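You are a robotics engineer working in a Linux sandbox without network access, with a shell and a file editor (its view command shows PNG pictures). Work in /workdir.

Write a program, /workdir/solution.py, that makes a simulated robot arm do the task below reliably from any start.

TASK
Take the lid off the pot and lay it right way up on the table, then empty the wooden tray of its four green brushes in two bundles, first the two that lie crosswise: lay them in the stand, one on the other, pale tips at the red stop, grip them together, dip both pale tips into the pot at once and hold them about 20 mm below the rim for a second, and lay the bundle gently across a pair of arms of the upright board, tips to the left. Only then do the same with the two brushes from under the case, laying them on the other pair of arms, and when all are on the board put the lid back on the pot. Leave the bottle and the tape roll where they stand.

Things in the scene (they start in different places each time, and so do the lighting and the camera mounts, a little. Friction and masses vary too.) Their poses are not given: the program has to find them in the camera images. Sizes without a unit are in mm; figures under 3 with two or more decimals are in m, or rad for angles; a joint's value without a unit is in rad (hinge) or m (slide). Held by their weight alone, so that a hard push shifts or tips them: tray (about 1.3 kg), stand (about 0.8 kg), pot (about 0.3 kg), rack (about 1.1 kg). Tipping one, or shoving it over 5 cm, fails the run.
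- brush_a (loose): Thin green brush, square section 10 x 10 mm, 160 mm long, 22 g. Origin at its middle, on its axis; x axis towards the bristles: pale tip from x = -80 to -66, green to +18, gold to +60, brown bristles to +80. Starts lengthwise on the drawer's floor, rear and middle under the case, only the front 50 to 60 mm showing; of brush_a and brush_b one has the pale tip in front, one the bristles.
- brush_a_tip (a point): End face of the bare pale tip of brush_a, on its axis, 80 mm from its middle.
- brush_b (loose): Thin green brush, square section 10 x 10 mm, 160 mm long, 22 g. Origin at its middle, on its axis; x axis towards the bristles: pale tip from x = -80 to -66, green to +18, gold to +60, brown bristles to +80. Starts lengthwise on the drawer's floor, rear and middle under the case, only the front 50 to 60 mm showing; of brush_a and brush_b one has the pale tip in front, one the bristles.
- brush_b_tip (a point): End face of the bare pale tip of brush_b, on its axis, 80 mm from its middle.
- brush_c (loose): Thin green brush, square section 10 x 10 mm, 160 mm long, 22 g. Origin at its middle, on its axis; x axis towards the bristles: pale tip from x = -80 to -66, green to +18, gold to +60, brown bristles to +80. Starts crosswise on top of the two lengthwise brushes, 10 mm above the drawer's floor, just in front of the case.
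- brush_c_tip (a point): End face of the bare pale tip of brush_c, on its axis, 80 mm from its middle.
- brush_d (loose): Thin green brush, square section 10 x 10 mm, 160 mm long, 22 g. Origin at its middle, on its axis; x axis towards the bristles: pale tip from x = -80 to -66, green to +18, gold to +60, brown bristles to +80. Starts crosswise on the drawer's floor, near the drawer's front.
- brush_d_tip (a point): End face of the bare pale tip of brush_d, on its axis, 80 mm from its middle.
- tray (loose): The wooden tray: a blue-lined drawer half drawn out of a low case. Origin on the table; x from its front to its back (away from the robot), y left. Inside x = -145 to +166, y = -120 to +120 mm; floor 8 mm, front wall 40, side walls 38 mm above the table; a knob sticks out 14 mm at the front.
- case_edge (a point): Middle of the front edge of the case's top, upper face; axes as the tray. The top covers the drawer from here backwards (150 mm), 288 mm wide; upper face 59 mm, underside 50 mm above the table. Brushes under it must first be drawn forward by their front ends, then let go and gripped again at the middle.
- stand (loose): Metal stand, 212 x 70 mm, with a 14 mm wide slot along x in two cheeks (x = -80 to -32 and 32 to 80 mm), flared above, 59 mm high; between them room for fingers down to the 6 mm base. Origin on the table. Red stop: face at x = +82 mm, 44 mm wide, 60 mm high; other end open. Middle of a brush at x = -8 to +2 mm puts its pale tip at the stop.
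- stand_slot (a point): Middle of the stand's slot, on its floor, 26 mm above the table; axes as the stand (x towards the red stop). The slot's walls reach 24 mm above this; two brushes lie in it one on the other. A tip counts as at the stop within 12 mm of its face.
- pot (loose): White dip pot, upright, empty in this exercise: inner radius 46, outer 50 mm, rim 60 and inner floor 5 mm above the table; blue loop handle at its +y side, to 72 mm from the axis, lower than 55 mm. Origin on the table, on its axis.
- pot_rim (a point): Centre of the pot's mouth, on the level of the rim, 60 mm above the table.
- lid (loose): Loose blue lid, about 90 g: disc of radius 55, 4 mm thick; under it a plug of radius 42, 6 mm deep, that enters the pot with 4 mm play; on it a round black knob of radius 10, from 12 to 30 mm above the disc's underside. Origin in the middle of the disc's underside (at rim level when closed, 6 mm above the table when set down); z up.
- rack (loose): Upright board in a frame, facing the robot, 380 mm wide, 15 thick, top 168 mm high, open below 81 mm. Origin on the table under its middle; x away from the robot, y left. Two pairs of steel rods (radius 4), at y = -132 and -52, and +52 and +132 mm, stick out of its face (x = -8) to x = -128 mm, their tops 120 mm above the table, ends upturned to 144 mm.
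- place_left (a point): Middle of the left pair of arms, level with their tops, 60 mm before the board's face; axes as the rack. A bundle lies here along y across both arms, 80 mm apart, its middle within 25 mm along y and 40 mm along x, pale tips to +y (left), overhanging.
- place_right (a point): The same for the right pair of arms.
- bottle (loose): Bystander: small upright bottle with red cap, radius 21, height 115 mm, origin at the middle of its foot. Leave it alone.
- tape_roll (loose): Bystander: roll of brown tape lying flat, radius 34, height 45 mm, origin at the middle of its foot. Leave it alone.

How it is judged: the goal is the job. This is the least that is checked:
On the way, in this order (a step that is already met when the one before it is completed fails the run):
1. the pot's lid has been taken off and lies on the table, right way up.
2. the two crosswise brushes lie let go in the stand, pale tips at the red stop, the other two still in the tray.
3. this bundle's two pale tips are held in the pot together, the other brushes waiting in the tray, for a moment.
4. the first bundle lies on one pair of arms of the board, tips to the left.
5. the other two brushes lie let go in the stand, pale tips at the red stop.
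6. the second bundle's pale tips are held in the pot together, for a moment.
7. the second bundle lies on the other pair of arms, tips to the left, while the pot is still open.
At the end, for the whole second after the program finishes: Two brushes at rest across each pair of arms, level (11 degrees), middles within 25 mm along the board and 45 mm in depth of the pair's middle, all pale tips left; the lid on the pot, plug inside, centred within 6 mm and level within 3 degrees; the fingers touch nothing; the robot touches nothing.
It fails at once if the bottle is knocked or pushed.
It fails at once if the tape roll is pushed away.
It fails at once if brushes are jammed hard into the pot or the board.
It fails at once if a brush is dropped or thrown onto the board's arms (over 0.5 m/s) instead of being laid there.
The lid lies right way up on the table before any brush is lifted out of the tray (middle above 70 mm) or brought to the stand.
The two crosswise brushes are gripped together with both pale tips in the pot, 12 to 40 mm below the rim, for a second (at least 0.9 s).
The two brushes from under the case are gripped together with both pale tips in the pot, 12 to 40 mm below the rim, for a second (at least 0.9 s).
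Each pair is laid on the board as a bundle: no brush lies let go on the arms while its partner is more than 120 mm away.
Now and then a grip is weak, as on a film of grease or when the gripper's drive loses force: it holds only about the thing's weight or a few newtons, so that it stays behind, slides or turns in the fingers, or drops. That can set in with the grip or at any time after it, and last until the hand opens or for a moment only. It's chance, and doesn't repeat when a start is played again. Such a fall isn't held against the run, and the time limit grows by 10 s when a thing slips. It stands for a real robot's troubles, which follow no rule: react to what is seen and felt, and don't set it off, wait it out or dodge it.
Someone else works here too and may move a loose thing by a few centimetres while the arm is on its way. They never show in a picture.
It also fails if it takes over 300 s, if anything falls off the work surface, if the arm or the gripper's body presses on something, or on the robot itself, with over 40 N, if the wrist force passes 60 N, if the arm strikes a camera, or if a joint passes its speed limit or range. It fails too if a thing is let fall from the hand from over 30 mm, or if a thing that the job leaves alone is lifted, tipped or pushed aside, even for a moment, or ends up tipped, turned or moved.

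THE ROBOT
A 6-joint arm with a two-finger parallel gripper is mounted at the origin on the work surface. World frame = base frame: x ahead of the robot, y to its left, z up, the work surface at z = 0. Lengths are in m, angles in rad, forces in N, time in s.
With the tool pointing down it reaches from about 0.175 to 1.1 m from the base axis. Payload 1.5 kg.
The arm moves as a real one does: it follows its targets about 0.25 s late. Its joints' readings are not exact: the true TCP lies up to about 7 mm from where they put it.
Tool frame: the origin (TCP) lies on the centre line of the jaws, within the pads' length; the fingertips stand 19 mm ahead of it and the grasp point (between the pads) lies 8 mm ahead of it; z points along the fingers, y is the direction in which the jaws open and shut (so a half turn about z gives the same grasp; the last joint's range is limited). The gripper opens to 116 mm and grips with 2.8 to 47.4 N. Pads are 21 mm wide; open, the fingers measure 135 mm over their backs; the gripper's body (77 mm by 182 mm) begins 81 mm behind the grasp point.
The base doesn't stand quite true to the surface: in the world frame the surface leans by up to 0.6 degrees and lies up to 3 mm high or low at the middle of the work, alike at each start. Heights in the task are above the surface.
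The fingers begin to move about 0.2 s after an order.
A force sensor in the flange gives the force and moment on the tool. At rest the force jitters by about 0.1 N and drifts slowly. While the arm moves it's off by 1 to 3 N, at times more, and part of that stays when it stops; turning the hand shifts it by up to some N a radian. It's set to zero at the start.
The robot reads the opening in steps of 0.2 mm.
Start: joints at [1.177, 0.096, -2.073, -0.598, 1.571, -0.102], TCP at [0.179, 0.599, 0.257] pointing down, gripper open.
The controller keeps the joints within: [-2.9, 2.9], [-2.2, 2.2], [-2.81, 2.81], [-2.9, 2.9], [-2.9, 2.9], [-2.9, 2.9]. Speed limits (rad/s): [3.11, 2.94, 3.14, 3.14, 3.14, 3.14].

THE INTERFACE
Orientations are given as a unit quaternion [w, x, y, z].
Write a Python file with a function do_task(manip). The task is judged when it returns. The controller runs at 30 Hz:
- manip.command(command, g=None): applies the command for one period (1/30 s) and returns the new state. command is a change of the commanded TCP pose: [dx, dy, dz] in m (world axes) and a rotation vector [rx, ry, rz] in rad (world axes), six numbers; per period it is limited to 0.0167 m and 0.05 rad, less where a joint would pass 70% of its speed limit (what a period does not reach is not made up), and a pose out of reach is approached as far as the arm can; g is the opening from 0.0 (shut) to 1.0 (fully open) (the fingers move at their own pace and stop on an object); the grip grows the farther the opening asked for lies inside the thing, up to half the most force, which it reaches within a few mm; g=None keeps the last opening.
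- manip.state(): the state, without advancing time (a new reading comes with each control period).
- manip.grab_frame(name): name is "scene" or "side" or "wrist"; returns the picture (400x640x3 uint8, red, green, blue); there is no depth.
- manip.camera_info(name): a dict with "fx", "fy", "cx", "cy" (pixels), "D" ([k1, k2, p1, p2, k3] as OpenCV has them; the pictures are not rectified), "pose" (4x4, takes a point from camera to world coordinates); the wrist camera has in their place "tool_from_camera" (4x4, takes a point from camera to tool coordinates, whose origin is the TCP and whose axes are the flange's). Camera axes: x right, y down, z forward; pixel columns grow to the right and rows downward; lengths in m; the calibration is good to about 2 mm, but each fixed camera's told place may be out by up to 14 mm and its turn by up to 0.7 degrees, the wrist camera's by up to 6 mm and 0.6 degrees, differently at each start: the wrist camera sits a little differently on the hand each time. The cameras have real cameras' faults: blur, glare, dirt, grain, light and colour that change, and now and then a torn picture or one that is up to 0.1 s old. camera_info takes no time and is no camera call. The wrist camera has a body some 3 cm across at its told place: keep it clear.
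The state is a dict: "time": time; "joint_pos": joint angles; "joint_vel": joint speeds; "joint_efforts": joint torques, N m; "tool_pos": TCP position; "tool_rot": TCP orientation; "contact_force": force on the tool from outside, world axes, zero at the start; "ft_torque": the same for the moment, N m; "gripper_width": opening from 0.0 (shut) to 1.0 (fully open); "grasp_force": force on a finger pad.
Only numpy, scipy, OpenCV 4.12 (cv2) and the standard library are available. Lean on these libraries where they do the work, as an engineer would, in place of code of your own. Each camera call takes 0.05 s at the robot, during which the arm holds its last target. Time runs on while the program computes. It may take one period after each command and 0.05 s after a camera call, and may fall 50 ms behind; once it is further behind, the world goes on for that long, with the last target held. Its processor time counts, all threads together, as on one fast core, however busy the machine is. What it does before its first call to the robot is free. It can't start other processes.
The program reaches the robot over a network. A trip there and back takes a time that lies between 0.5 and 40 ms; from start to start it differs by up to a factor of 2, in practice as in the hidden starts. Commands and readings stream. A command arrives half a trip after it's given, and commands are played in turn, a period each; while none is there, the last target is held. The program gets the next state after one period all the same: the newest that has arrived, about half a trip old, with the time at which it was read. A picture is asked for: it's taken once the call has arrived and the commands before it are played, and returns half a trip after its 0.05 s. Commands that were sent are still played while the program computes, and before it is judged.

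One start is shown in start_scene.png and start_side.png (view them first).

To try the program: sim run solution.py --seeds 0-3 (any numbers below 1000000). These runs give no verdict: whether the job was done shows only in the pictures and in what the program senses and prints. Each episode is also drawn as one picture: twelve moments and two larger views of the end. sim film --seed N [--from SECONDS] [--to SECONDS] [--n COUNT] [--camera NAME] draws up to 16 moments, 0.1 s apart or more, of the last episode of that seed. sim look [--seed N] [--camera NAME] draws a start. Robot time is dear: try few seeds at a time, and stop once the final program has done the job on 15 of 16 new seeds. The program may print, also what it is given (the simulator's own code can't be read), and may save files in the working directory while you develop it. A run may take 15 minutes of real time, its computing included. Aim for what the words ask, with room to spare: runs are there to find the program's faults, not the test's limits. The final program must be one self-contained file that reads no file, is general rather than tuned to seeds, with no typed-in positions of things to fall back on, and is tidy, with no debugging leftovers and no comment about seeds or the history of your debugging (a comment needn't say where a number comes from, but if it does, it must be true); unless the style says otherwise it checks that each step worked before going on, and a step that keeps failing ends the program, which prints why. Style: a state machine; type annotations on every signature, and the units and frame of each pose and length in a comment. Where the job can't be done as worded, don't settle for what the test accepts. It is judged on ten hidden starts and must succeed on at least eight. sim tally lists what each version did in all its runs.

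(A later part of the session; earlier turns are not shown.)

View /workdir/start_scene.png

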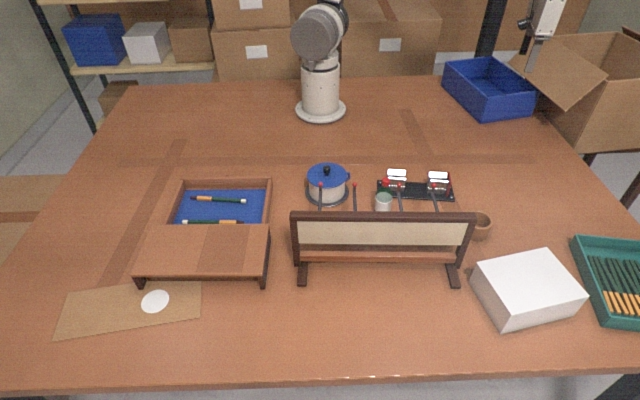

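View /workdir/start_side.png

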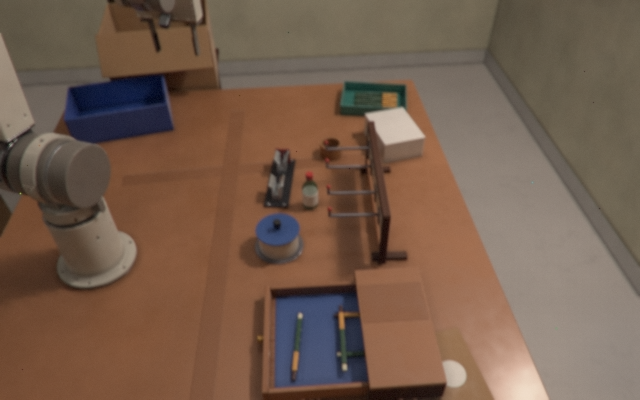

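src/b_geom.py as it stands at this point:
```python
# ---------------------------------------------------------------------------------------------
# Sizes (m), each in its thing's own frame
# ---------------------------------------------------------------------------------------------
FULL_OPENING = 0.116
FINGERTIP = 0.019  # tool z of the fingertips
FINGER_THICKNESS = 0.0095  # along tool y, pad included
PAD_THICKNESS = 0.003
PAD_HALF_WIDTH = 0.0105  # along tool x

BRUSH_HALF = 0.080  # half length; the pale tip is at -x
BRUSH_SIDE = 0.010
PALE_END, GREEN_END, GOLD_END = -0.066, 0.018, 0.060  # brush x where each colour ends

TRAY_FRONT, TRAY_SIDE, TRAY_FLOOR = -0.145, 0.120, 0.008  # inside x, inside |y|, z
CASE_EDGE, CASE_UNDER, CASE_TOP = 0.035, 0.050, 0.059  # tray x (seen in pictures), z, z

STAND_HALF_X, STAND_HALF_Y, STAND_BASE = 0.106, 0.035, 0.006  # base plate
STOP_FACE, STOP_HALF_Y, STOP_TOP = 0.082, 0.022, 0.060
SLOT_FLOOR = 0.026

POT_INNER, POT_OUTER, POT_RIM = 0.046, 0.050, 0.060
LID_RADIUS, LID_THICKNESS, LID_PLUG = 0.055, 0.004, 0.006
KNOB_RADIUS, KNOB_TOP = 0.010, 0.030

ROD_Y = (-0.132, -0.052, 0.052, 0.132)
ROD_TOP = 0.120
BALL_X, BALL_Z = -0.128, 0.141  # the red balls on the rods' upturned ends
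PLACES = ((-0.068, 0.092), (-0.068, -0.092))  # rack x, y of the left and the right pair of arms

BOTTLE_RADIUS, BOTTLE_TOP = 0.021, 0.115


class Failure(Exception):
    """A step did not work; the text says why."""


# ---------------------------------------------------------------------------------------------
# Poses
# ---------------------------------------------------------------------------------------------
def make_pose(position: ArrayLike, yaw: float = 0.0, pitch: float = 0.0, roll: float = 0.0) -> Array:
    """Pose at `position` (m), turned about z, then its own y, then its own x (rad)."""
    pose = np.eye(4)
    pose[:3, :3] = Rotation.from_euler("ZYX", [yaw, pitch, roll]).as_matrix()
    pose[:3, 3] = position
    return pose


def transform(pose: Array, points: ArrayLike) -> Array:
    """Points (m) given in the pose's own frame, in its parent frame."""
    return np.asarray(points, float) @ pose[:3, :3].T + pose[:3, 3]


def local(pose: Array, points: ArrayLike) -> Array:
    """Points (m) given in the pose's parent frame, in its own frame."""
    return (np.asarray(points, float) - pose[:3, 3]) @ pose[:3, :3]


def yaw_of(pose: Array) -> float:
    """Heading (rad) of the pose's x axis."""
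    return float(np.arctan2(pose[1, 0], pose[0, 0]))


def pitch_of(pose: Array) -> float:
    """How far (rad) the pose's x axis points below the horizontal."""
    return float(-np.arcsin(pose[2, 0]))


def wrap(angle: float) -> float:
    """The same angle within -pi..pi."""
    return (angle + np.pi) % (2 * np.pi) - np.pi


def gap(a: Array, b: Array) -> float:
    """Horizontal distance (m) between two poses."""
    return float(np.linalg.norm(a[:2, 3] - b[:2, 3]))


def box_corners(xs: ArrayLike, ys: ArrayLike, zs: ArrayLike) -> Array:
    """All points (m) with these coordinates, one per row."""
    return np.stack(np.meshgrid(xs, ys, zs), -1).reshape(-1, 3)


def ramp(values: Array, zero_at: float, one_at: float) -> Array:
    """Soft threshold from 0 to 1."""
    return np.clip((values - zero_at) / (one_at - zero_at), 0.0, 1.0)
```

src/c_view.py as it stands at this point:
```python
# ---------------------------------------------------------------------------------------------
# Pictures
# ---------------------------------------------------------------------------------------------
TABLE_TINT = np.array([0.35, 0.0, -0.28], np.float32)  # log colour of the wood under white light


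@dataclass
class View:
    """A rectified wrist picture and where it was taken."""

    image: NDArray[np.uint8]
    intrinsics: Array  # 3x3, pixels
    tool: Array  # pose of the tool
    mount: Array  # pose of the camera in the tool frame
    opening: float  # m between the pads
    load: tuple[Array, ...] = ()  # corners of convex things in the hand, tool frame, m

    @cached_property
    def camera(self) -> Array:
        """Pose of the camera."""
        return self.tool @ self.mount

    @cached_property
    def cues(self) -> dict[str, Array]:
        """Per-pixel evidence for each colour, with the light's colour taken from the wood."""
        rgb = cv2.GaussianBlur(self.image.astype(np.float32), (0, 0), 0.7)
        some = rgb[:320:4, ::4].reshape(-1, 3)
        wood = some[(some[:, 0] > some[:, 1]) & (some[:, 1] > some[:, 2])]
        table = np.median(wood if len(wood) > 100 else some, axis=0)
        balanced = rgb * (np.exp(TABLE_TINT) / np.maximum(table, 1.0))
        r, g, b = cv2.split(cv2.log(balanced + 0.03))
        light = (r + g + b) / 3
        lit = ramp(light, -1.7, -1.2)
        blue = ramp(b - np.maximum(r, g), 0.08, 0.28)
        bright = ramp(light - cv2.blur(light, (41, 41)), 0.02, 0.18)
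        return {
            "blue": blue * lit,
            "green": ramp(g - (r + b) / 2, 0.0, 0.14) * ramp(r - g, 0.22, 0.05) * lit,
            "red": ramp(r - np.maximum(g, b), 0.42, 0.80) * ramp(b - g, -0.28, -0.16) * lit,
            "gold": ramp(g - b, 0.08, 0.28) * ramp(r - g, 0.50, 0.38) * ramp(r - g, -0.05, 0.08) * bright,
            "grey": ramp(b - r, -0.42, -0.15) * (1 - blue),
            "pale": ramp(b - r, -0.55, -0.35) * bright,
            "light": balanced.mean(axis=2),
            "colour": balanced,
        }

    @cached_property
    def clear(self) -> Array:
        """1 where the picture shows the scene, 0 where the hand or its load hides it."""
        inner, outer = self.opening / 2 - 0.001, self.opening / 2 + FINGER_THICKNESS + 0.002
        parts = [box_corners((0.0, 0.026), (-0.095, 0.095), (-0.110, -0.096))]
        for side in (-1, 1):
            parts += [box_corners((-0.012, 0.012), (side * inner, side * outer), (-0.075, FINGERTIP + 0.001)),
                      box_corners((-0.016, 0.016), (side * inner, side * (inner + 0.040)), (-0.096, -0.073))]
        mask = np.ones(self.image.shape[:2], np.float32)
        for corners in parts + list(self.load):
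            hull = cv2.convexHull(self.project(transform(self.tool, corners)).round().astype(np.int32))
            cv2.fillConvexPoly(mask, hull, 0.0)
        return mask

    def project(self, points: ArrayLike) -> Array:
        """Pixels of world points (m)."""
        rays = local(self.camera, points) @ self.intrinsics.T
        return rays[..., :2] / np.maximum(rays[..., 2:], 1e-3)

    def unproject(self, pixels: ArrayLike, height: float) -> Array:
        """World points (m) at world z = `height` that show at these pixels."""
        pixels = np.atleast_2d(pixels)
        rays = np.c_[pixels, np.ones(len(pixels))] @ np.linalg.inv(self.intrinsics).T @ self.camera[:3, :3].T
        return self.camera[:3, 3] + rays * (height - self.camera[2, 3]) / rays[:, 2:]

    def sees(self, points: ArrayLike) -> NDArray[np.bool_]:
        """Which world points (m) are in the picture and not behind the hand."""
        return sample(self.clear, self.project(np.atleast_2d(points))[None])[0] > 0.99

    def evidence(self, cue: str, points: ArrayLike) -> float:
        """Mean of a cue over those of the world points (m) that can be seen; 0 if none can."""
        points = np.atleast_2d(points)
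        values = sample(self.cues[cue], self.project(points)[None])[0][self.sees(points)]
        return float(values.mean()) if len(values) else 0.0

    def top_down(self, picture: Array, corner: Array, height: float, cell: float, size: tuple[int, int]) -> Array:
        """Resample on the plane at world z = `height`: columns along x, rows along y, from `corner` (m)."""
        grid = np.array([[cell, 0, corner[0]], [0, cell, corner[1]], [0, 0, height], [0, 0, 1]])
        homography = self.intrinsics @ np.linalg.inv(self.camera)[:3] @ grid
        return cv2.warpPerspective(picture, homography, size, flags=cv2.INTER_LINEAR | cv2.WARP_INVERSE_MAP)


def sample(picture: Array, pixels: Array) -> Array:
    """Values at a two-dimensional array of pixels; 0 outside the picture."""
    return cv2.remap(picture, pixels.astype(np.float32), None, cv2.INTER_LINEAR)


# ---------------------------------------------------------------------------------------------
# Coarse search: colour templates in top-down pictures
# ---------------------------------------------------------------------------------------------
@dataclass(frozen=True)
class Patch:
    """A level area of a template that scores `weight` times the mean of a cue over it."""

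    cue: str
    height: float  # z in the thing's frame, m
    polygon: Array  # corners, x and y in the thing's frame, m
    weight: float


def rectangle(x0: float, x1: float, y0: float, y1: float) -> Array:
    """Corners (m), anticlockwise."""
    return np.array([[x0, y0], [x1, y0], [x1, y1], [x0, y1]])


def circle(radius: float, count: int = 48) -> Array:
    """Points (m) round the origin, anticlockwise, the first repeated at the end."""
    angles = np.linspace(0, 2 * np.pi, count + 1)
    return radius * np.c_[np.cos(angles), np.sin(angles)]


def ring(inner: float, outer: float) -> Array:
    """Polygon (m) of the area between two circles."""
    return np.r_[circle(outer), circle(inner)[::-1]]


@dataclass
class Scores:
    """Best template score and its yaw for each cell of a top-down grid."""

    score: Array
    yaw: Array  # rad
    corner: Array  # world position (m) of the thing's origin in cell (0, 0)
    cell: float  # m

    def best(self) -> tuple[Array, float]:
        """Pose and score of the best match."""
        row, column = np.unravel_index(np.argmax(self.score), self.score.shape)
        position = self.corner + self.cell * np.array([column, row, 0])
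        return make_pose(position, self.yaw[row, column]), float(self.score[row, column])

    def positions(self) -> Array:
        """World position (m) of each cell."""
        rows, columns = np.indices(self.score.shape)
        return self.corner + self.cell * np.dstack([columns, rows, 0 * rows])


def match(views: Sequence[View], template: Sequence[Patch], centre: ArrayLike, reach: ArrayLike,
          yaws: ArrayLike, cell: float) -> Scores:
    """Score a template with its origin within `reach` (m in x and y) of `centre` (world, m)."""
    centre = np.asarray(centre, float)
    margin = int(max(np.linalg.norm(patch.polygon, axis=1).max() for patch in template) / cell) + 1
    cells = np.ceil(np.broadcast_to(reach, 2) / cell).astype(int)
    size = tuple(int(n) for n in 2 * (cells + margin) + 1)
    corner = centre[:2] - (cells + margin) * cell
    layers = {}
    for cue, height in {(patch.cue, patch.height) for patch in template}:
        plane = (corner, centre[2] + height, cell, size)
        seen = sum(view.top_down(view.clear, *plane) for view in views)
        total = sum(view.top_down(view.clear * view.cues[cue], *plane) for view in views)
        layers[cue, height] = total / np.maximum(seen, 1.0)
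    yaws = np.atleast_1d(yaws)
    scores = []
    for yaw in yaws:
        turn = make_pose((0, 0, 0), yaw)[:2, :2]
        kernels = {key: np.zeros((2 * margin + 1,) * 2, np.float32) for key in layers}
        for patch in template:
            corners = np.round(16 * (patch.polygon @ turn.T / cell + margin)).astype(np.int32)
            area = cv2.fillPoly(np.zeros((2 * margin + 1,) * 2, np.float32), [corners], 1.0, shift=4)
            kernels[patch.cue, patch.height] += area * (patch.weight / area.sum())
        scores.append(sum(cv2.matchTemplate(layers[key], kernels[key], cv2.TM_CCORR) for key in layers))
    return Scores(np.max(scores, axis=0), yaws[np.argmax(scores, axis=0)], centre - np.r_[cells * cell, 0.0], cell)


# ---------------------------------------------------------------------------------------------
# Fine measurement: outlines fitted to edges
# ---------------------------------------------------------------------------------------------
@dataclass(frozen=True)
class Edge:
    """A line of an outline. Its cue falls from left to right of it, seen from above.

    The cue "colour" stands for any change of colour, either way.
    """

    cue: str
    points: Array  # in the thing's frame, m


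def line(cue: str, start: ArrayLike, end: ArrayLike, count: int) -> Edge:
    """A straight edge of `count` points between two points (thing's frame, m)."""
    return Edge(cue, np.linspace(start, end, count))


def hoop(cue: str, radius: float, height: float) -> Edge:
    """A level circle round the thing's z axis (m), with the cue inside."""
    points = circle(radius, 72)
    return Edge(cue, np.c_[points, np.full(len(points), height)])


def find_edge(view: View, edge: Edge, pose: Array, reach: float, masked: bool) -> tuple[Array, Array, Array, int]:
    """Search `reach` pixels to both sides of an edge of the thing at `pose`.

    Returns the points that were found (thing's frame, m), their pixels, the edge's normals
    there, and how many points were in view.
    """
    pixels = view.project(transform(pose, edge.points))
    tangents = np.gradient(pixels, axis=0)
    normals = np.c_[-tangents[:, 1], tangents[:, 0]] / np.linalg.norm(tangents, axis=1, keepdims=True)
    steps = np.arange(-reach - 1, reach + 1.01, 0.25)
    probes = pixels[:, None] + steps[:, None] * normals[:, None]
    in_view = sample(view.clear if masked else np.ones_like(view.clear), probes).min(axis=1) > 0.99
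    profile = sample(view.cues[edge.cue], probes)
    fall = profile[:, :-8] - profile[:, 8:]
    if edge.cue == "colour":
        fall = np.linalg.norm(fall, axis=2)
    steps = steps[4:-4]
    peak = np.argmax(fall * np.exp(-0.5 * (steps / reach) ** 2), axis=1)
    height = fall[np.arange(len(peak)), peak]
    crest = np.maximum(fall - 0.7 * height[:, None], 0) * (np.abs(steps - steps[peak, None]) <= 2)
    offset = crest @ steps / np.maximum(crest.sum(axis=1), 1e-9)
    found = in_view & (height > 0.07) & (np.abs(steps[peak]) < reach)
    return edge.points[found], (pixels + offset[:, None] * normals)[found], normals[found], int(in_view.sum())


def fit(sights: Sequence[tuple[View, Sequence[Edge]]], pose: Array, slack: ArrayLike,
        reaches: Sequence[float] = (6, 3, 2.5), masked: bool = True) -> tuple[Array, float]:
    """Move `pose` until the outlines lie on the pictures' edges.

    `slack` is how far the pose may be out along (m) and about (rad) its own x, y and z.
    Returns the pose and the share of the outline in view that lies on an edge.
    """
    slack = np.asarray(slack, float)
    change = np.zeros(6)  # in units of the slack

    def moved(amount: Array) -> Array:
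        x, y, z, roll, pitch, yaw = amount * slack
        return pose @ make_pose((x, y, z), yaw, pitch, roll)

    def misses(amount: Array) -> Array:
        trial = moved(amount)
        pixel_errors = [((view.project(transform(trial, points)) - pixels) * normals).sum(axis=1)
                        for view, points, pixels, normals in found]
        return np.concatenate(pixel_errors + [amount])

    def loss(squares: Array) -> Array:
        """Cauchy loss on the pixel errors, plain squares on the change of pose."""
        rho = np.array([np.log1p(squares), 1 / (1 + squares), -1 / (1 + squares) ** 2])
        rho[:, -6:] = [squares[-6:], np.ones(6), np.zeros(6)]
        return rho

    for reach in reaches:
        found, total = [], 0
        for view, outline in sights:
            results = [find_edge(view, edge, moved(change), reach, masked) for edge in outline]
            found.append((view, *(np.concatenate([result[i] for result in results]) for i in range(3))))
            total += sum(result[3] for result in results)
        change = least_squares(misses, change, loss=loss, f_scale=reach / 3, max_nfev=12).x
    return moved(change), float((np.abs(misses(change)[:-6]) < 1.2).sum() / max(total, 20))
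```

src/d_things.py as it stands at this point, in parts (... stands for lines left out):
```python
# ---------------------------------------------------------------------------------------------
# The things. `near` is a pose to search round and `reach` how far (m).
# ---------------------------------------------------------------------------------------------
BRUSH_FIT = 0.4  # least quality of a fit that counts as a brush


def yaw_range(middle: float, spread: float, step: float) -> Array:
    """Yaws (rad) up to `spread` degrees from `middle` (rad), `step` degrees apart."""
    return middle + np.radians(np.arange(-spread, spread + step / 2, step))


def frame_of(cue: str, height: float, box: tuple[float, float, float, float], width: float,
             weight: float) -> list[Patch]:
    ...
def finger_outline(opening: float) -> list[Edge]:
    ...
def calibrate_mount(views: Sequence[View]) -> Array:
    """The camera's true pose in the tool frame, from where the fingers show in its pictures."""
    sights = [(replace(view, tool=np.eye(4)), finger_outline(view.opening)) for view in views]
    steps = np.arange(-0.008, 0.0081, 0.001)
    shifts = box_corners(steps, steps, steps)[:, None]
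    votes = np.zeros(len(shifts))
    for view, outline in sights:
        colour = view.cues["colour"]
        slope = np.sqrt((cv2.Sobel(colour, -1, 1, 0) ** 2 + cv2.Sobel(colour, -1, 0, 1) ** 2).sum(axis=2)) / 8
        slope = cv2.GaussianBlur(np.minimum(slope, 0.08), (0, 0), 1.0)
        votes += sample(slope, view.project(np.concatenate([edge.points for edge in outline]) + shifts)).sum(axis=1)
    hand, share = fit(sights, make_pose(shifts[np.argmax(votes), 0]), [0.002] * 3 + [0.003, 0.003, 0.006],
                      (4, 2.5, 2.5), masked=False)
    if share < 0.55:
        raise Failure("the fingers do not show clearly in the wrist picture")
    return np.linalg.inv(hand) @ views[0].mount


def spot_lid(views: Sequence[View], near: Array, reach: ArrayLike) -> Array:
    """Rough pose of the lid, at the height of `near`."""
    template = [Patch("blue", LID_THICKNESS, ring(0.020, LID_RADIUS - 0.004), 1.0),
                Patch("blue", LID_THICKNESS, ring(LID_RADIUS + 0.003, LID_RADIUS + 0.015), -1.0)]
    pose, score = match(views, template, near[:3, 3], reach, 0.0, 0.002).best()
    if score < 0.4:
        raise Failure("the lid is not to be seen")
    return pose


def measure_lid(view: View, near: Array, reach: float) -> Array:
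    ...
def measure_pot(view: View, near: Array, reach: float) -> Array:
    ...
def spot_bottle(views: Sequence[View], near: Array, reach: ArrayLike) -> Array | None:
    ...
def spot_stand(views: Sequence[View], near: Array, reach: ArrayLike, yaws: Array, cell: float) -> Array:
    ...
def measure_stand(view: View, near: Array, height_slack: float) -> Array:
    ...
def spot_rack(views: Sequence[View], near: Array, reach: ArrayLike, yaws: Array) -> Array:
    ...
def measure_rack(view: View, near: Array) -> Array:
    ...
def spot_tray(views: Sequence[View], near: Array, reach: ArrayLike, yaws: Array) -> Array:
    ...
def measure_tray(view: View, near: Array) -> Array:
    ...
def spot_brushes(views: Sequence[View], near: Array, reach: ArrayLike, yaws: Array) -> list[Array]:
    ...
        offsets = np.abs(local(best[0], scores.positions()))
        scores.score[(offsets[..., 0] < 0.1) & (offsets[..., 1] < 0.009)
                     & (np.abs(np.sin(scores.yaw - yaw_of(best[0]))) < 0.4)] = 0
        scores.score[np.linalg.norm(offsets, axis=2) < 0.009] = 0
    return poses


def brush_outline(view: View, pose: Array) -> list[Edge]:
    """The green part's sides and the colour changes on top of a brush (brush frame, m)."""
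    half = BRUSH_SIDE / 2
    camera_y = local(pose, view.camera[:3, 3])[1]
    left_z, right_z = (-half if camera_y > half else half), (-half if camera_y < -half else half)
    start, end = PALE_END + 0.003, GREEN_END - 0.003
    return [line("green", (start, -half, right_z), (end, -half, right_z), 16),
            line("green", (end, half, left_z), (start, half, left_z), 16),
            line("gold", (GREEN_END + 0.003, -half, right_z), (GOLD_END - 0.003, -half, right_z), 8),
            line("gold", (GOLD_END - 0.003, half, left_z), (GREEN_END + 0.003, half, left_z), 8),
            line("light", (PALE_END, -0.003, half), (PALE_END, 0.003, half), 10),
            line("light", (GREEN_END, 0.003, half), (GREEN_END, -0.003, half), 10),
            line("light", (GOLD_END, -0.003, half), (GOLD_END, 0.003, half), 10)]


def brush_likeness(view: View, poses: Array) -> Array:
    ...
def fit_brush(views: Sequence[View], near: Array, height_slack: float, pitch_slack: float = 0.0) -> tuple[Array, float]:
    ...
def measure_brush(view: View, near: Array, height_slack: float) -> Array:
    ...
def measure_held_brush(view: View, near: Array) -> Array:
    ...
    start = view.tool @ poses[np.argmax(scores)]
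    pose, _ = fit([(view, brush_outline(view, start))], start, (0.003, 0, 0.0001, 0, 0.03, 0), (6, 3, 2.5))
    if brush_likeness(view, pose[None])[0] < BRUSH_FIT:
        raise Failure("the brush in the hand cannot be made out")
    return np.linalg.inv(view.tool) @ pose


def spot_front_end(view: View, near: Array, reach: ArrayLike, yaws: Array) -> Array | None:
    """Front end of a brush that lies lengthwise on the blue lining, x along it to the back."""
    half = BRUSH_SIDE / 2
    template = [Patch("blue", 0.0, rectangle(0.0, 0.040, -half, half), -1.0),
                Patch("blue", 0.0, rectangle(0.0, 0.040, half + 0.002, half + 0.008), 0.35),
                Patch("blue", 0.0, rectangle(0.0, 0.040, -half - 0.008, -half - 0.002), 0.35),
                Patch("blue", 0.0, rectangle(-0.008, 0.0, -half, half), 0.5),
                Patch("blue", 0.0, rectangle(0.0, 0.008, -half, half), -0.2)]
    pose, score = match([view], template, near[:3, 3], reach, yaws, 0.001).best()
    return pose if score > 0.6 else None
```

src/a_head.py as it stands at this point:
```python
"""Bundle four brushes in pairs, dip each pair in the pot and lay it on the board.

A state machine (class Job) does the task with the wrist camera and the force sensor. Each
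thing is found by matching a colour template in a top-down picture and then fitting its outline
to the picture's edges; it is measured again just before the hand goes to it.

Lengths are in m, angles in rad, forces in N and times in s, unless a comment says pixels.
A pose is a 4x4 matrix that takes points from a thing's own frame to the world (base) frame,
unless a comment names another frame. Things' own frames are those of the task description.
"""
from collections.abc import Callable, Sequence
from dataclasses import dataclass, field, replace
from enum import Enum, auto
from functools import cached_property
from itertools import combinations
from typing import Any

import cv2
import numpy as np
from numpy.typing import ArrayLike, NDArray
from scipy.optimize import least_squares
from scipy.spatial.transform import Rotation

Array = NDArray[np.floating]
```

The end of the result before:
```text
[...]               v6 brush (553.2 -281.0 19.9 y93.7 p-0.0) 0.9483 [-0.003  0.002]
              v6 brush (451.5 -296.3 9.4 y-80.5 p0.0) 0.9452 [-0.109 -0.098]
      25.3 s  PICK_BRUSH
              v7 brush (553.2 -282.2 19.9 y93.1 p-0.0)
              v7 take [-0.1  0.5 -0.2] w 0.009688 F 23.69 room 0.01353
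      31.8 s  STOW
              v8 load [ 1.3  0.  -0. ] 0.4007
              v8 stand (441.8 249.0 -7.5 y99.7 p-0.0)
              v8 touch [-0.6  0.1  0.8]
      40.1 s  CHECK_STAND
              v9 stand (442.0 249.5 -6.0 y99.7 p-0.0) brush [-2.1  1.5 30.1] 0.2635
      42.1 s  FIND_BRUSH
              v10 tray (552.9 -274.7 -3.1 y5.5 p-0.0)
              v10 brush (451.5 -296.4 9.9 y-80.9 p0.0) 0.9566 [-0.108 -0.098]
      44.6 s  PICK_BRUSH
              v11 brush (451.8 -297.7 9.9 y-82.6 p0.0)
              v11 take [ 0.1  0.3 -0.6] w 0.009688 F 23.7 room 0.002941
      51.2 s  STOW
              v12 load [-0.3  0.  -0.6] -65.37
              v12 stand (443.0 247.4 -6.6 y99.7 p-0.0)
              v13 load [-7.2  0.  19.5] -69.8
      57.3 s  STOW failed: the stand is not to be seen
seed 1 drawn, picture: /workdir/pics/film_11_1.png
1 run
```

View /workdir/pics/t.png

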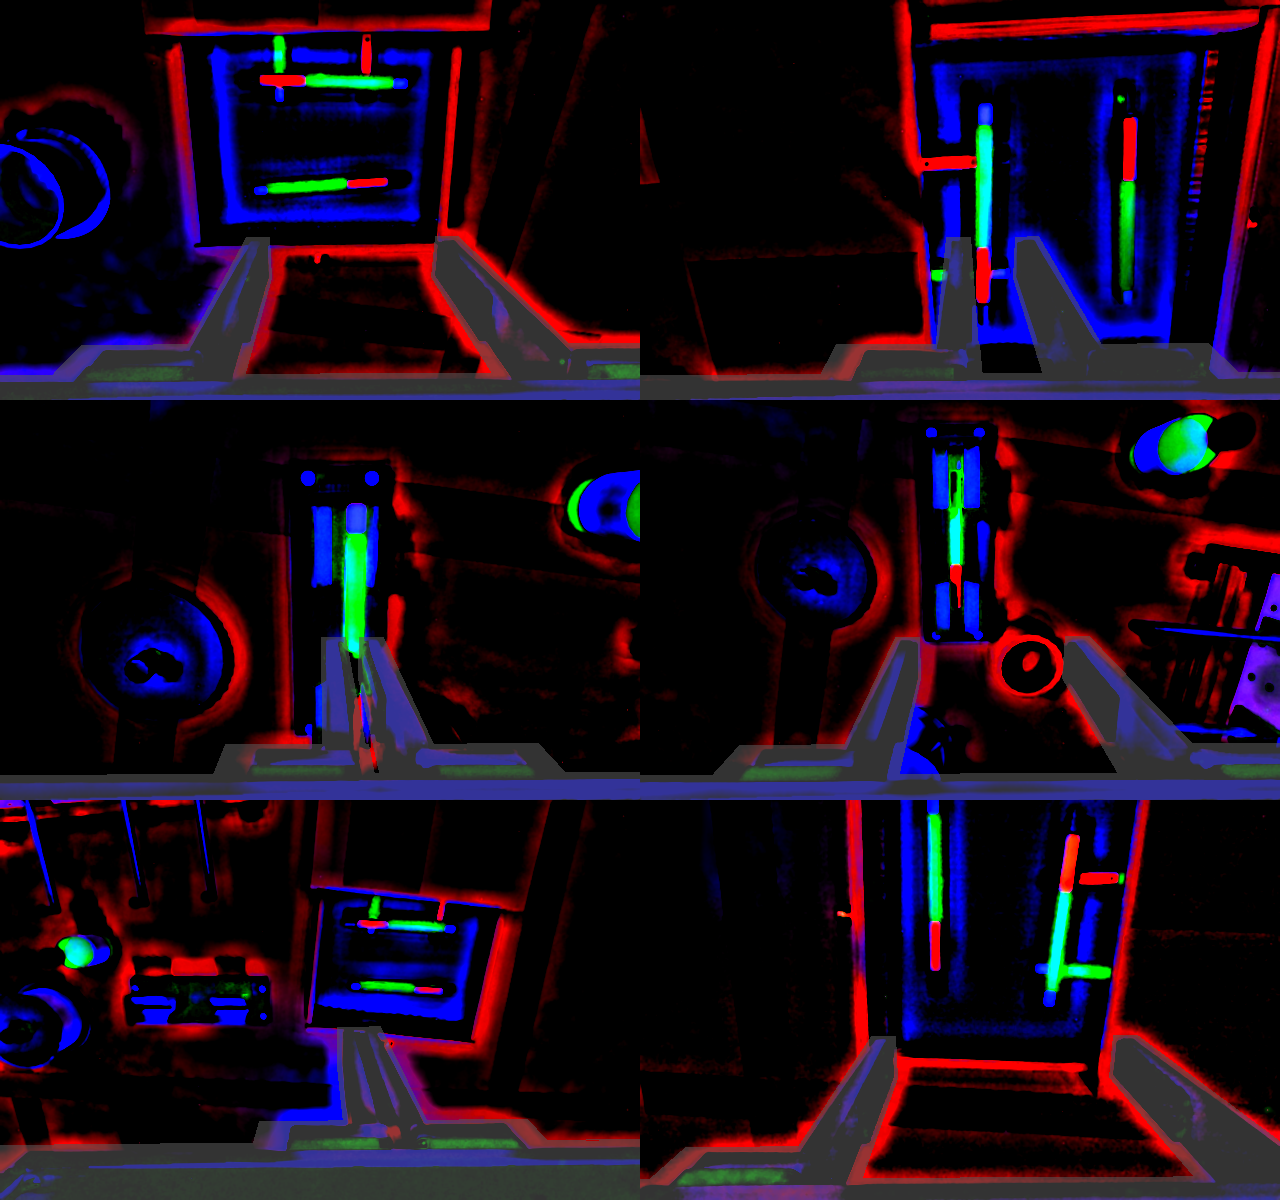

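```bash
cd /workdir && python3 -c "
exec(open('dev/ld.py').read())
V,L=load()
n=('gold','green','pale')
show([V[11],cue(V[11],n),V[12],cue(V[12],n),V[13],V[9]])
m=(L[:,0]>28.5)&(L[:,0]<31.3)
np.set_printoptions(precision=2,suppress=True,linewidth=200)
print(np.c_[L[m][:,0],L[m][:,3]*1000,L[m][:,6]*1000,L[m][:,7:12]][::2])
m=(L[:,0]>37.5)&(L[:,0]<40.3)
print(np.c_[L[m][:,0],L[m][:,3]*1000,L[m][:,6]*1000,L[m][:,7:12]][::2])
"
```

View /workdir/pics/t.png

```text
[[28.52 97.85 96.87 -8.78  8.17  0.36 26.03  0.  ]
 [28.58 97.78 95.22 -8.66  8.29  0.02 26.03  0.  ]
 [28.65 97.64 91.35 -9.16  8.26  0.28 26.03  0.  ]
 [28.72 97.23 85.27 -9.01  8.49  0.31 26.03  0.  ]
 [28.78 96.29 77.54 -8.5   8.65  0.66 26.03  0.  ]
 [28.85 94.03 69.81 -9.11  8.62  0.48 26.03  0.  ]
 [28.92 90.14 62.07 -9.36  8.59  0.52 26.03  0.  ]
 [28.98 84.72 54.34 -9.18  8.85  0.68 26.03  0.  ]
 [29.05 78.22 47.16 -8.35  8.9   0.01 26.03  0.  ]
 [29.12 70.87 42.19 -8.6   8.99 -0.02 26.03  0.  ]
 [29.18 63.25 39.43 -9.79  9.03  0.52 26.03  0.  ]
 [29.25 56.15 38.87 -9.65  9.02 -0.31 26.03  0.  ]
 [29.32 50.15 38.87 -9.43  8.27 -0.07 26.03  0.  ]
 [29.38 45.71 38.87 -9.23  8.95  0.05 26.03  0.  ]
 [29.45 42.98 38.87 -9.02  8.77  0.06 26.03  0.  ]
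 [29.52 41.58 38.87 -8.96  8.87  0.16 26.03  0.  ]
 [29.58 40.91 38.87 -8.96  8.57  0.33 26.03  0.  ]
 [29.65 40.56 38.87 -9.11  8.79  0.28 26.03  0.  ]
 [29.72 40.3  38.87 -9.    8.82  0.5  26.03  0.  ]
 [29.78 40.06 38.74 -9.07  8.82  0.37 26.03  0.  ]
 [29.85 39.84 38.47 -8.86  8.71  0.26 26.03  0.  ]
 [29.92 39.64 38.21 -9.    8.45  0.47 26.03  0.  ]
 [29.98 39.41 37.94 -8.98  8.71  0.02 26.03  0.  ]
 [30.05 39.14 37.67 -9.35  8.64  0.52 26.03  0.  ]
 [30.12 38.85 37.41 -9.28  8.76  0.37 26.03  0.  ]
 [30.18 38.54 37.14 -9.46  8.94 -0.03 26.03  0.  ]
 [30.25 38.24 36.87 -9.28  9.06  0.4  26.03  0.  ]
 [30.32 37.95 36.61 -9.28  8.99  0.35 26.03  0.  ]
 [30.38 37.66 36.34 -9.09  8.97  0.42 26.03  0.  ]
 [30.45 37.38 36.07 -8.89  9.14  0.09 26.03  0.  ]
 [30.52 37.1  35.94 -8.94  8.93  0.08 26.03  0.  ]
 [30.58 36.82 35.94 -8.81  9.11  0.6  26.03  0.  ]
 [30.65 36.56 35.94 -8.88  9.17  0.6  26.03  0.  ]
 [30.72 36.35 35.94 -8.86  9.28  0.26 26.03  0.  ]
 [30.78 36.23 35.94 -9.09  9.3   0.39 22.42  0.  ]
 [30.85 36.16 35.94 -9.15  9.    0.32 15.01  0.  ]
 [30.92 36.26 35.94 -8.77  8.75 -0.04  9.88 16.37]
 [30.98 36.52 35.94 -8.82  8.71 -0.06  9.69 23.69]
 [31.05 36.7  36.48 -9.22  8.99 -0.36  9.69 23.69]
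 [31.12 36.75 39.16 -9.2   8.87 -0.22  9.69 23.69]
 [31.18 36.75 43.98 -8.97  9.   -0.21  9.69 23.69]
 [31.25 36.75 50.94 -8.96  9.11 -0.24  9.69 23.69]]
[[37.51 76.84 59.98  2.42  2.33  0.62  9.69 23.69]
 [37.58 73.   56.06  2.25  2.39  0.02  9.69 23.69]
 [37.64 69.17 52.13  2.47  2.54  0.12  9.69 23.69]
 [37.71 65.33 48.49  1.64  2.67  0.06  9.69 23.69]
 [37.77 61.46 45.97  2.24  2.46 -0.25  9.69 23.69]
 [37.84 57.57 44.57  1.96  2.15  0.52  9.69 23.69]
 [37.91 53.86 44.29  2.14  2.74  0.37  9.69 23.69]
 [37.98 50.69 44.29  1.84  2.79  0.02  9.69 23.69]
 [38.04 48.32 44.29  1.51  2.51 -0.19  9.69 23.69]
 [38.11 46.86 44.29  1.73  2.34 -0.09  9.69 23.69]
 [38.17 46.1  44.29  1.74  2.4   0.46  9.69 23.69]
 [38.24 45.73 44.29  2.23  2.3  -0.07  9.69 23.69]
 [38.31 45.53 44.29  2.44  1.98  0.16  9.69 23.69]
 [38.38 45.38 44.15  2.34  2.29  0.42  9.69 23.69]
 [38.44 45.24 43.89  2.14  2.37  0.1   9.69 23.69]
 [38.51 45.11 43.62  2.32  2.08 -0.04  9.69 23.69]
 [38.58 44.93 43.35  2.51  2.37  0.27  9.69 23.69]
 [38.64 44.69 43.09  2.13  2.31  0.05  9.69 23.69]
 [38.71 44.42 42.82  2.17  2.37  0.05  9.69 23.69]
 [38.77 44.12 42.55  2.34  2.69  0.35  9.69 23.69]
 [38.84 43.83 42.29  2.08  2.16  0.25  9.69 23.69]
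 [38.91 43.54 42.02  2.21  2.49  0.25  9.69 23.69]
 [38.98 43.25 41.75  2.08  2.32  0.1   9.69 23.69]
 [39.04 42.98 41.49  2.45  2.61  0.4   9.69 23.69]
 [39.11 42.7  41.22  2.22  2.49  0.47  9.69 23.69]
 [39.17 42.42 40.95  2.22  2.55  0.46  9.69 23.69]
 [39.24 42.15 40.69  1.9   2.64  0.4   9.69 23.69]
 [39.31 41.87 40.42  2.03  2.53  0.3   9.69 23.69]
 [39.38 41.62 40.15  2.29  2.55  0.79  9.69 23.69]
 [39.44 41.41 39.89  1.72  2.63  1.56  9.69 23.69]
 [39.51 41.21 39.62  1.61  2.46  2.51  9.69 23.69]
 [39.58 41.01 41.21  1.3   2.83  3.51  9.69 23.69]
 [39.64 40.91 41.21  1.16  2.12  5.48  9.69 23.7 ]
 [39.71 40.92 41.21  1.59  2.12  4.75  9.69 23.7 ]
 [39.77 40.92 41.21  1.4   2.33  4.85  9.69 23.7 ]
 [39.84 40.89 41.21  2.29  2.84  0.88 13.3   0.  ]
 [39.91 40.86 41.21  2.08  2.15  0.41 19.38  0.  ]
 [39.98 40.86 41.21  1.68  2.35  0.63 21.47  0.  ]
 [40.04 40.86 41.21  1.93  2.27  0.35 21.85  0.  ]
 [40.11 40.86 41.21  1.68  2.35  0.57 22.04  0.  ]
 [40.17 40.86 42.63  1.76  2.6   0.67 22.04  0.  ]
 [40.24 40.85 49.71  2.16  2.53  0.54 22.04  0.  ]]
```

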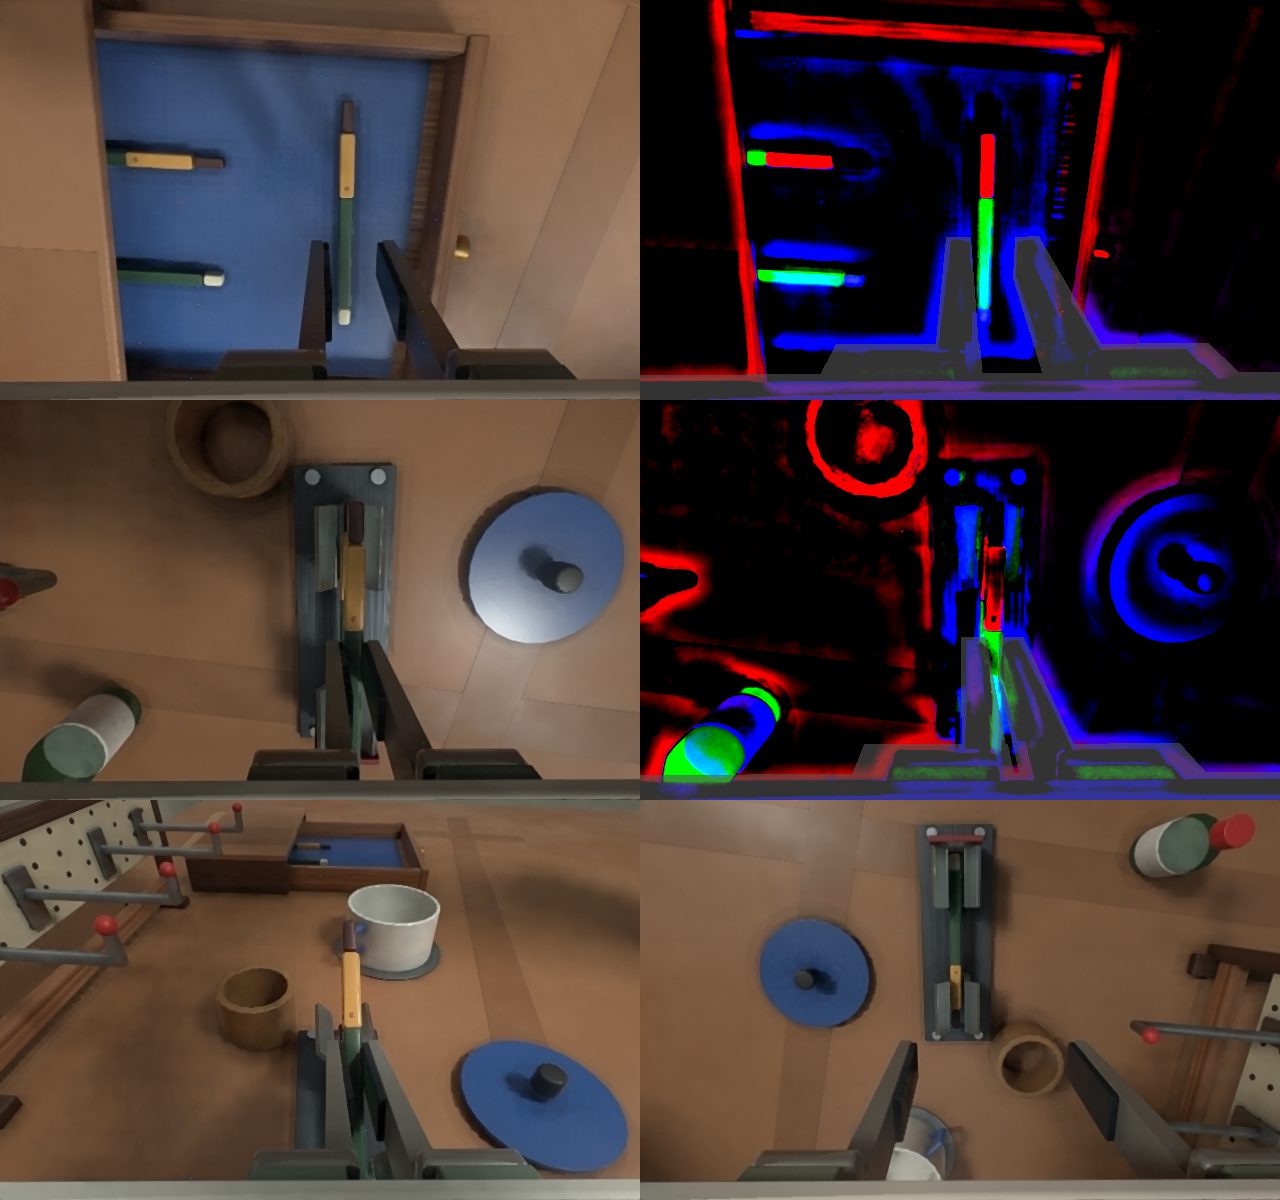

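```bash
cd /workdir && python3 - <<'EOF'
s=open('src/b_geom.py').read()
s=s.replace('''    """A step did not work; the text says why."""
''','''    """A step did not work; the text says why."""


class Unseen(Failure):
    """A thing could not be made out in a picture."""


class Slipped(Unseen):
    """The load does not show where it was gripped."""


class Dropped(Failure):
    """The load has left the fingers."""
''')
open('src/b_geom.py','w').write(s)

s=open('src/c_view.py').read()
s=s.replace("    load: tuple[Array, ...] = ()  # corners of convex things in the hand, tool frame, m\n","    hidden: tuple[Array, ...] = ()  # corners (world, m) of convex bodies to be left out of account\n")
s=s.replace("0 where the hand or its load hides it","0 behind the hand and the hidden bodies")
s=s.replace('''        for corners in parts + list(self.load):
            hull = cv2.convexHull(self.project(transform(self.tool, corners)).round().astype(np.int32))
            cv2.fillConvexPoly(mask, hull, 0.0)''','''        for corners in [transform(self.tool, part) for part in parts] + list(self.hidden):
            pixels = np.clip(self.project(corners), -1e4, 1e4)
            cv2.fillConvexPoly(mask, cv2.convexHull(pixels.round().astype(np.int32)), 0.0)''')
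s=s.replace('''ramp(r - g, 0.22, 0.05) * lit,''','''ramp(r - g, 0.22, 0.05) * ramp(light, -2.3, -1.8),''')
s=s.replace('''            "light": balanced''','''            "redness": r,
            "light": balanced''')
a=s.index("    def sees(");b=s.index("    def top_down(")
s=s[:a]+s[b:]
open('src/c_view.py','w').write(s)

s=open('src/d_things.py').read()
s=s.replace('raise Failure(','raise Unseen(')
a=s.index("def brush_outline(");b=s.index("def spot_front_end(")
new='''def brush_outline(view: View, pose: Array, side_cue: str) -> list[Edge]:
    """The sides of a brush and the colour changes on its top (brush frame, m)."""
    half = BRUSH_SIDE / 2
    camera_y = local(pose, view.camera[:3, 3])[1]
    left_z, right_z = (-half if camera_y > half else half), (-half if camera_y < -half else half)
    edges = [line("light", (x, -side * 0.003, half), (x, side * 0.003, half), 10) for x, side in JUNCTIONS]
    for cue, start, end, count in (("green", PALE_END, GREEN_END, 16), ("gold", GREEN_END, GOLD_END, 10)):
        edges += [line(side_cue or cue, (start + 0.003, -half, right_z), (end - 0.003, -half, right_z), count),
                  line(side_cue or cue, (end - 0.003, half, left_z), (start + 0.003, half, left_z), count)]
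    return edges


def brush_likeness(view: View, poses: Array) -> Array:
    """For each of the poses, how well the parts of a brush that would show there do so, from 0 to 1."""
    def along_top(picture: Array, xs: ArrayLike) -> Array:
        points = box_corners(xs, (-0.002, 0.002), BRUSH_SIDE / 2)
        return sample(picture, view.project(points @ poses[:, :3, :3].transpose(0, 2, 1) + poses[:, None, :3, 3]))

    offsets = np.array([0.002, 0.0035, 0.005])
    steps, shown = [], []
    for x, side in JUNCTIONS:
        lighter, darker = x - side * offsets, x + side * offsets
        step = along_top(view.cues["redness"], lighter) - along_top(view.cues["redness"], darker)
        steps.append(ramp(step.mean(axis=1), 0.1, 0.4))
        shown.append(along_top(view.clear, np.r_[lighter, darker]).min(axis=1) > 0.99)
    junctions = (np.array(steps) * shown).sum(axis=0) / np.maximum(np.sum(shown, axis=0), 1)
    xs = np.linspace(PALE_END + 0.004, GREEN_END - 0.004, 20)
    seen = along_top(view.clear, xs)
    green = (along_top(view.cues["green"], xs) * seen).sum(axis=1) / np.maximum(seen.sum(axis=1), 1.0)
    return junctions * np.where(seen.sum(axis=1) > 16, ramp(green, 0.1, 0.45), float(1) * (np.sum(shown, axis=0) > 1))


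def fit_brush(views: Sequence[View], near: Array, slack: ArrayLike) -> tuple[Array, float]:
    """Pose of a brush within a few mm of `near` (`slack` as for fit) and its likeness in the worst view."""
    pose = near
    for side_cue, reaches in (("", (9, 5)), ("colour", (3, 2.5))):
        pose, _ = fit([(view, brush_outline(view, pose, side_cue)) for view in views], pose, slack, reaches)
    pose = make_pose(pose[:3, 3], yaw_of(pose), pitch_of(pose))
    return pose, min(float(brush_likeness(view, pose[None])[0]) for view in views)


def level_slack(height: float) -> tuple[float, ...]:
    """Slack for a level brush whose height may be out by `height` (m)."""
    return 0.005, 0.005, height, 0, 0, 0.06


def measure_brush(view: View, near: Array, height_slack: float) -> Array:
    """Pose of the brush within a few mm of `near`; its height may change by `height_slack` (m)."""
    pose, likeness = fit_brush([view], near, level_slack(height_slack))
    if likeness < BRUSH_LIKENESS:
        raise Unseen("the brush is not where it was expected")
    return pose


def measure_fallen_brush(views: Sequence[View], level: Array, table: float) -> tuple[Array, float]:
    """Pose and likeness of a brush at any height and slope above world z = `table` (m), from two views.

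    `level` is a level pose that fits the first view.
    """
    pixels = views[0].project(transform(level, [(PALE_END, 0, 0), (GOLD_END, 0, 0)]))
    ends = np.array([views[0].unproject(pixels, height) for height in table + np.arange(0.002, 0.145, 0.004)])
    poses = []
    for start, end in product(ends[:, 0], ends[:, 1]):
        length = np.linalg.norm(end - start)
        if abs(length - (GOLD_END - PALE_END)) < 0.004:
            x, y, z = (end - start) / length
            poses.append(make_pose((start + end) / 2, np.arctan2(y, x), -np.arcsin(z))
                         @ make_pose((-(GOLD_END + PALE_END) / 2, 0, 0)))
    if not poses:
        return level, 0.0
    poses = np.array(poses)
    likeness = sum(brush_likeness(view, poses) for view in views)
    good = np.flatnonzero(likeness >= likeness.max() - 0.1)
    typical = good[np.argmin(np.abs(poses[good] - poses[good].mean(axis=0)).sum(axis=(1, 2)))]
    return fit_brush(views, poses[typical], (0.005, 0.005, 0.01, 0, 0.15, 0.06))


def measure_held_brush(view: View, near: Array) -> Array:
    """Pose in the tool frame of the brush between the pads, which may have slid a little from `near`."""
    slides = np.arange(-0.016, 0.0161, 0.002)
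    poses = np.array([view.tool @ near @ make_pose((slide, 0, 0)) for slide in slides])
    start = poses[np.argmax(brush_likeness(view, poses) - 10 * np.abs(slides))]
    pose, likeness = fit_brush([view], start, (0.003, 0, 0, 0, 0.03, 0))
    slide = local(view.tool @ near, pose[:3, 3])[0]
    turn = pitch_of(pose) - pitch_of(start)
    dbg('held', slide*1000, np.degrees(turn), likeness)
    if likeness < BRUSH_LIKENESS or abs(turn) > np.radians(8):
        raise Slipped("the brush has moved in the fingers")
    return near @ make_pose((slide, 0, 0))


'''
s=s[:a]+new.replace("float(1) * (np.sum(shown, axis=0) > 1))","np.sum(shown, axis=0) > 1)")+s[b:]
s=s.replace("BRUSH_FIT = 0.4  # least quality of a fit that counts as a brush\n","BRUSH_LIKENESS = 0.55  # the least that counts as a brush\nJUNCTIONS = ((PALE_END, 1), (GREEN_END, -1), (GOLD_END, 1))  # brush x (m), and +1 where it gets darker with x\n")
open('src/d_things.py','w').write(s)
s=open('src/a_head.py').read().replace("import combinations","import product");open('src/a_head.py','w').write(s)
EOF
python3 -c "
exec(open('dev/ld.py').read())
V,L=load();P=probes()
def dbg(*a): print(a)
for v in [V[6],V[7],V[10],V[11]]+[p[5] for p in P]+[p[4] for p in P]:
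    print([(f(b),round(q,2)) for b,q in [fit_brush([v],r,level_slack(.008)) for r in spot_brushes([v],make_pose((.5,-.3,.014)),.15,yaw_range(0,180,4))]])
for k,fl in ((8,False),(12,True),(13,True)):
    measure_held_brush(V[k],np.linalg.inv(brush_grasp(np.eye(4),0,.002,fl)))
b,q=fit_brush([V[9]],make_pose((.4423,.2475,.03),np.radians(99.7+180)),level_slack(.008));print(f(b),q)
for p in P:
  for r in spot_brushes([p[5]],make_pose((.5,-.3,.014)),.15,yaw_range(0,180,4)):
    t=time.time();b,q=measure_fallen_brush([p[5],p[4]],fit_brush([p[5]],r,level_slack(.008))[0],-.004);print(f(b),q,time.time()-t)
"
```

```text
[('(552.8 -281.0 19.5 y93.4 p-0.0)', 1.0), ('(451.5 -296.3 9.5 y-81.4 p0.0)', 1.0)]
[('(552.8 -282.3 20.4 y93.1 p-0.0)', 1.0), ('(452.4 -297.5 10.6 y-81.0 p0.0)', 1.0)]
[('(451.6 -296.4 9.9 y-81.5 p0.0)', 1.0)]
[('(452.2 -297.9 10.4 y-81.5 p0.0)', 1.0), ('(616.2 -222.4 -12.2 y4.2 p-0.0)', 0.33)]
[('(571.2 -276.4 20.1 y84.4 p-0.0)', 1.0), ('(467.6 -270.4 12.8 y-92.4 p0.0)', 1.0), ('(622.0 -335.2 13.2 y-7.9 p0.0)', 0.33)]
[('(527.2 -307.3 19.3 y89.4 p-0.0)', 1.0), ('(429.1 -304.3 10.9 y-95.2 p0.0)', 1.0)]
[('(574.6 -289.4 18.1 y85.6 p-0.0)', 1.0), ('(480.8 -302.3 7.9 y-93.4 p0.0)', 1.0)]
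[('(535.8 -312.9 19.3 y86.8 p-0.0)', 1.0), ('(441.7 -303.5 9.7 y-98.7 p0.0)', 1.0)]
[('(553.6 -300.5 18.3 y85.0 p-0.0)', 1.0), ('(447.2 -288.8 8.7 y-90.5 p0.0)', 1.0)]
[('(555.9 -281.5 17.9 y88.4 p-0.0)', 1.0), ('(463.9 -268.1 11.9 y-98.0 p0.0)', 1.0)]
[('(567.8 -276.8 20.6 y84.6 p-0.0)', 1.0), ('(467.6 -271.1 10.7 y-93.6 p0.0)', 1.0)]
[('(525.6 -307.6 19.4 y89.4 p-0.0)', 1.0), ('(427.3 -303.4 12.8 y-94.9 p0.0)', 1.0)]
[('(573.4 -291.1 16.3 y85.9 p-0.0)', 1.0), ('(482.3 -301.6 13.5 y-97.0 p0.0)', 1.0)]
[('(534.9 -314.6 17.7 y87.9 p-0.0)', 1.0), ('(440.4 -304.7 9.5 y-98.4 p0.0)', 1.0)]
[('(551.5 -301.9 15.3 y85.0 p-0.0)', 1.0), ('(443.5 -288.5 10.7 y-90.1 p0.0)', 0.65)]
[('(553.4 -282.2 18.2 y88.2 p-0.0)', 1.0), ('(459.4 -267.9 11.0 y-96.9 p0.0)', 1.0)]
('held', np.float64(-1.1191494646675149), np.float64(-1.4178758792227073), 1.0)
('held', np.float64(0.18938533547885206), np.float64(2.049955919434391), 1.0)
('held', np.float64(-2.209544820737249), np.float64(0.8072695733112818), 0.9531185626983643)
(440.8 247.1 23.5 y-80.1 p0.0) 1.0
(568.6 -275.7 27.2 y84.8 p-3.4) 1.0 0.13478469848632812
(467.6 -270.5 12.2 y-92.5 p-1.4) 1.0 0.13109946250915527
(621.4 -335.1 8.3 y-7.5 p4.4) 0.3333333333333333 0.11198997497558594
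(526.4 -307.3 21.3 y89.3 p-1.2) 1.0 0.12362837791442871
(429.0 -304.2 11.1 y-95.1 p-0.9) 1.0 0.13746261596679688
(573.7 -289.8 20.4 y85.9 p-1.4) 1.0 0.1249845027923584
(481.0 -302.0 9.8 y-94.1 p-4.3) 1.0 0.10979080200195312
(535.3 -313.1 21.9 y87.5 p-2.5) 1.0 0.11614561080932617
(441.6 -303.6 11.9 y-98.9 p1.5) 1.0 0.13147258758544922
(552.7 -300.7 20.5 y85.3 p-1.6) 1.0 0.13065385818481445
(446.8 -288.8 9.9 y-90.4 p0.7) 1.0 0.1351315975189209
(554.5 -281.8 21.6 y88.5 p-0.9) 1.0 0.12827754020690918
(463.9 -268.0 13.5 y-98.3 p-0.1) 1.0 0.13391780853271484
```

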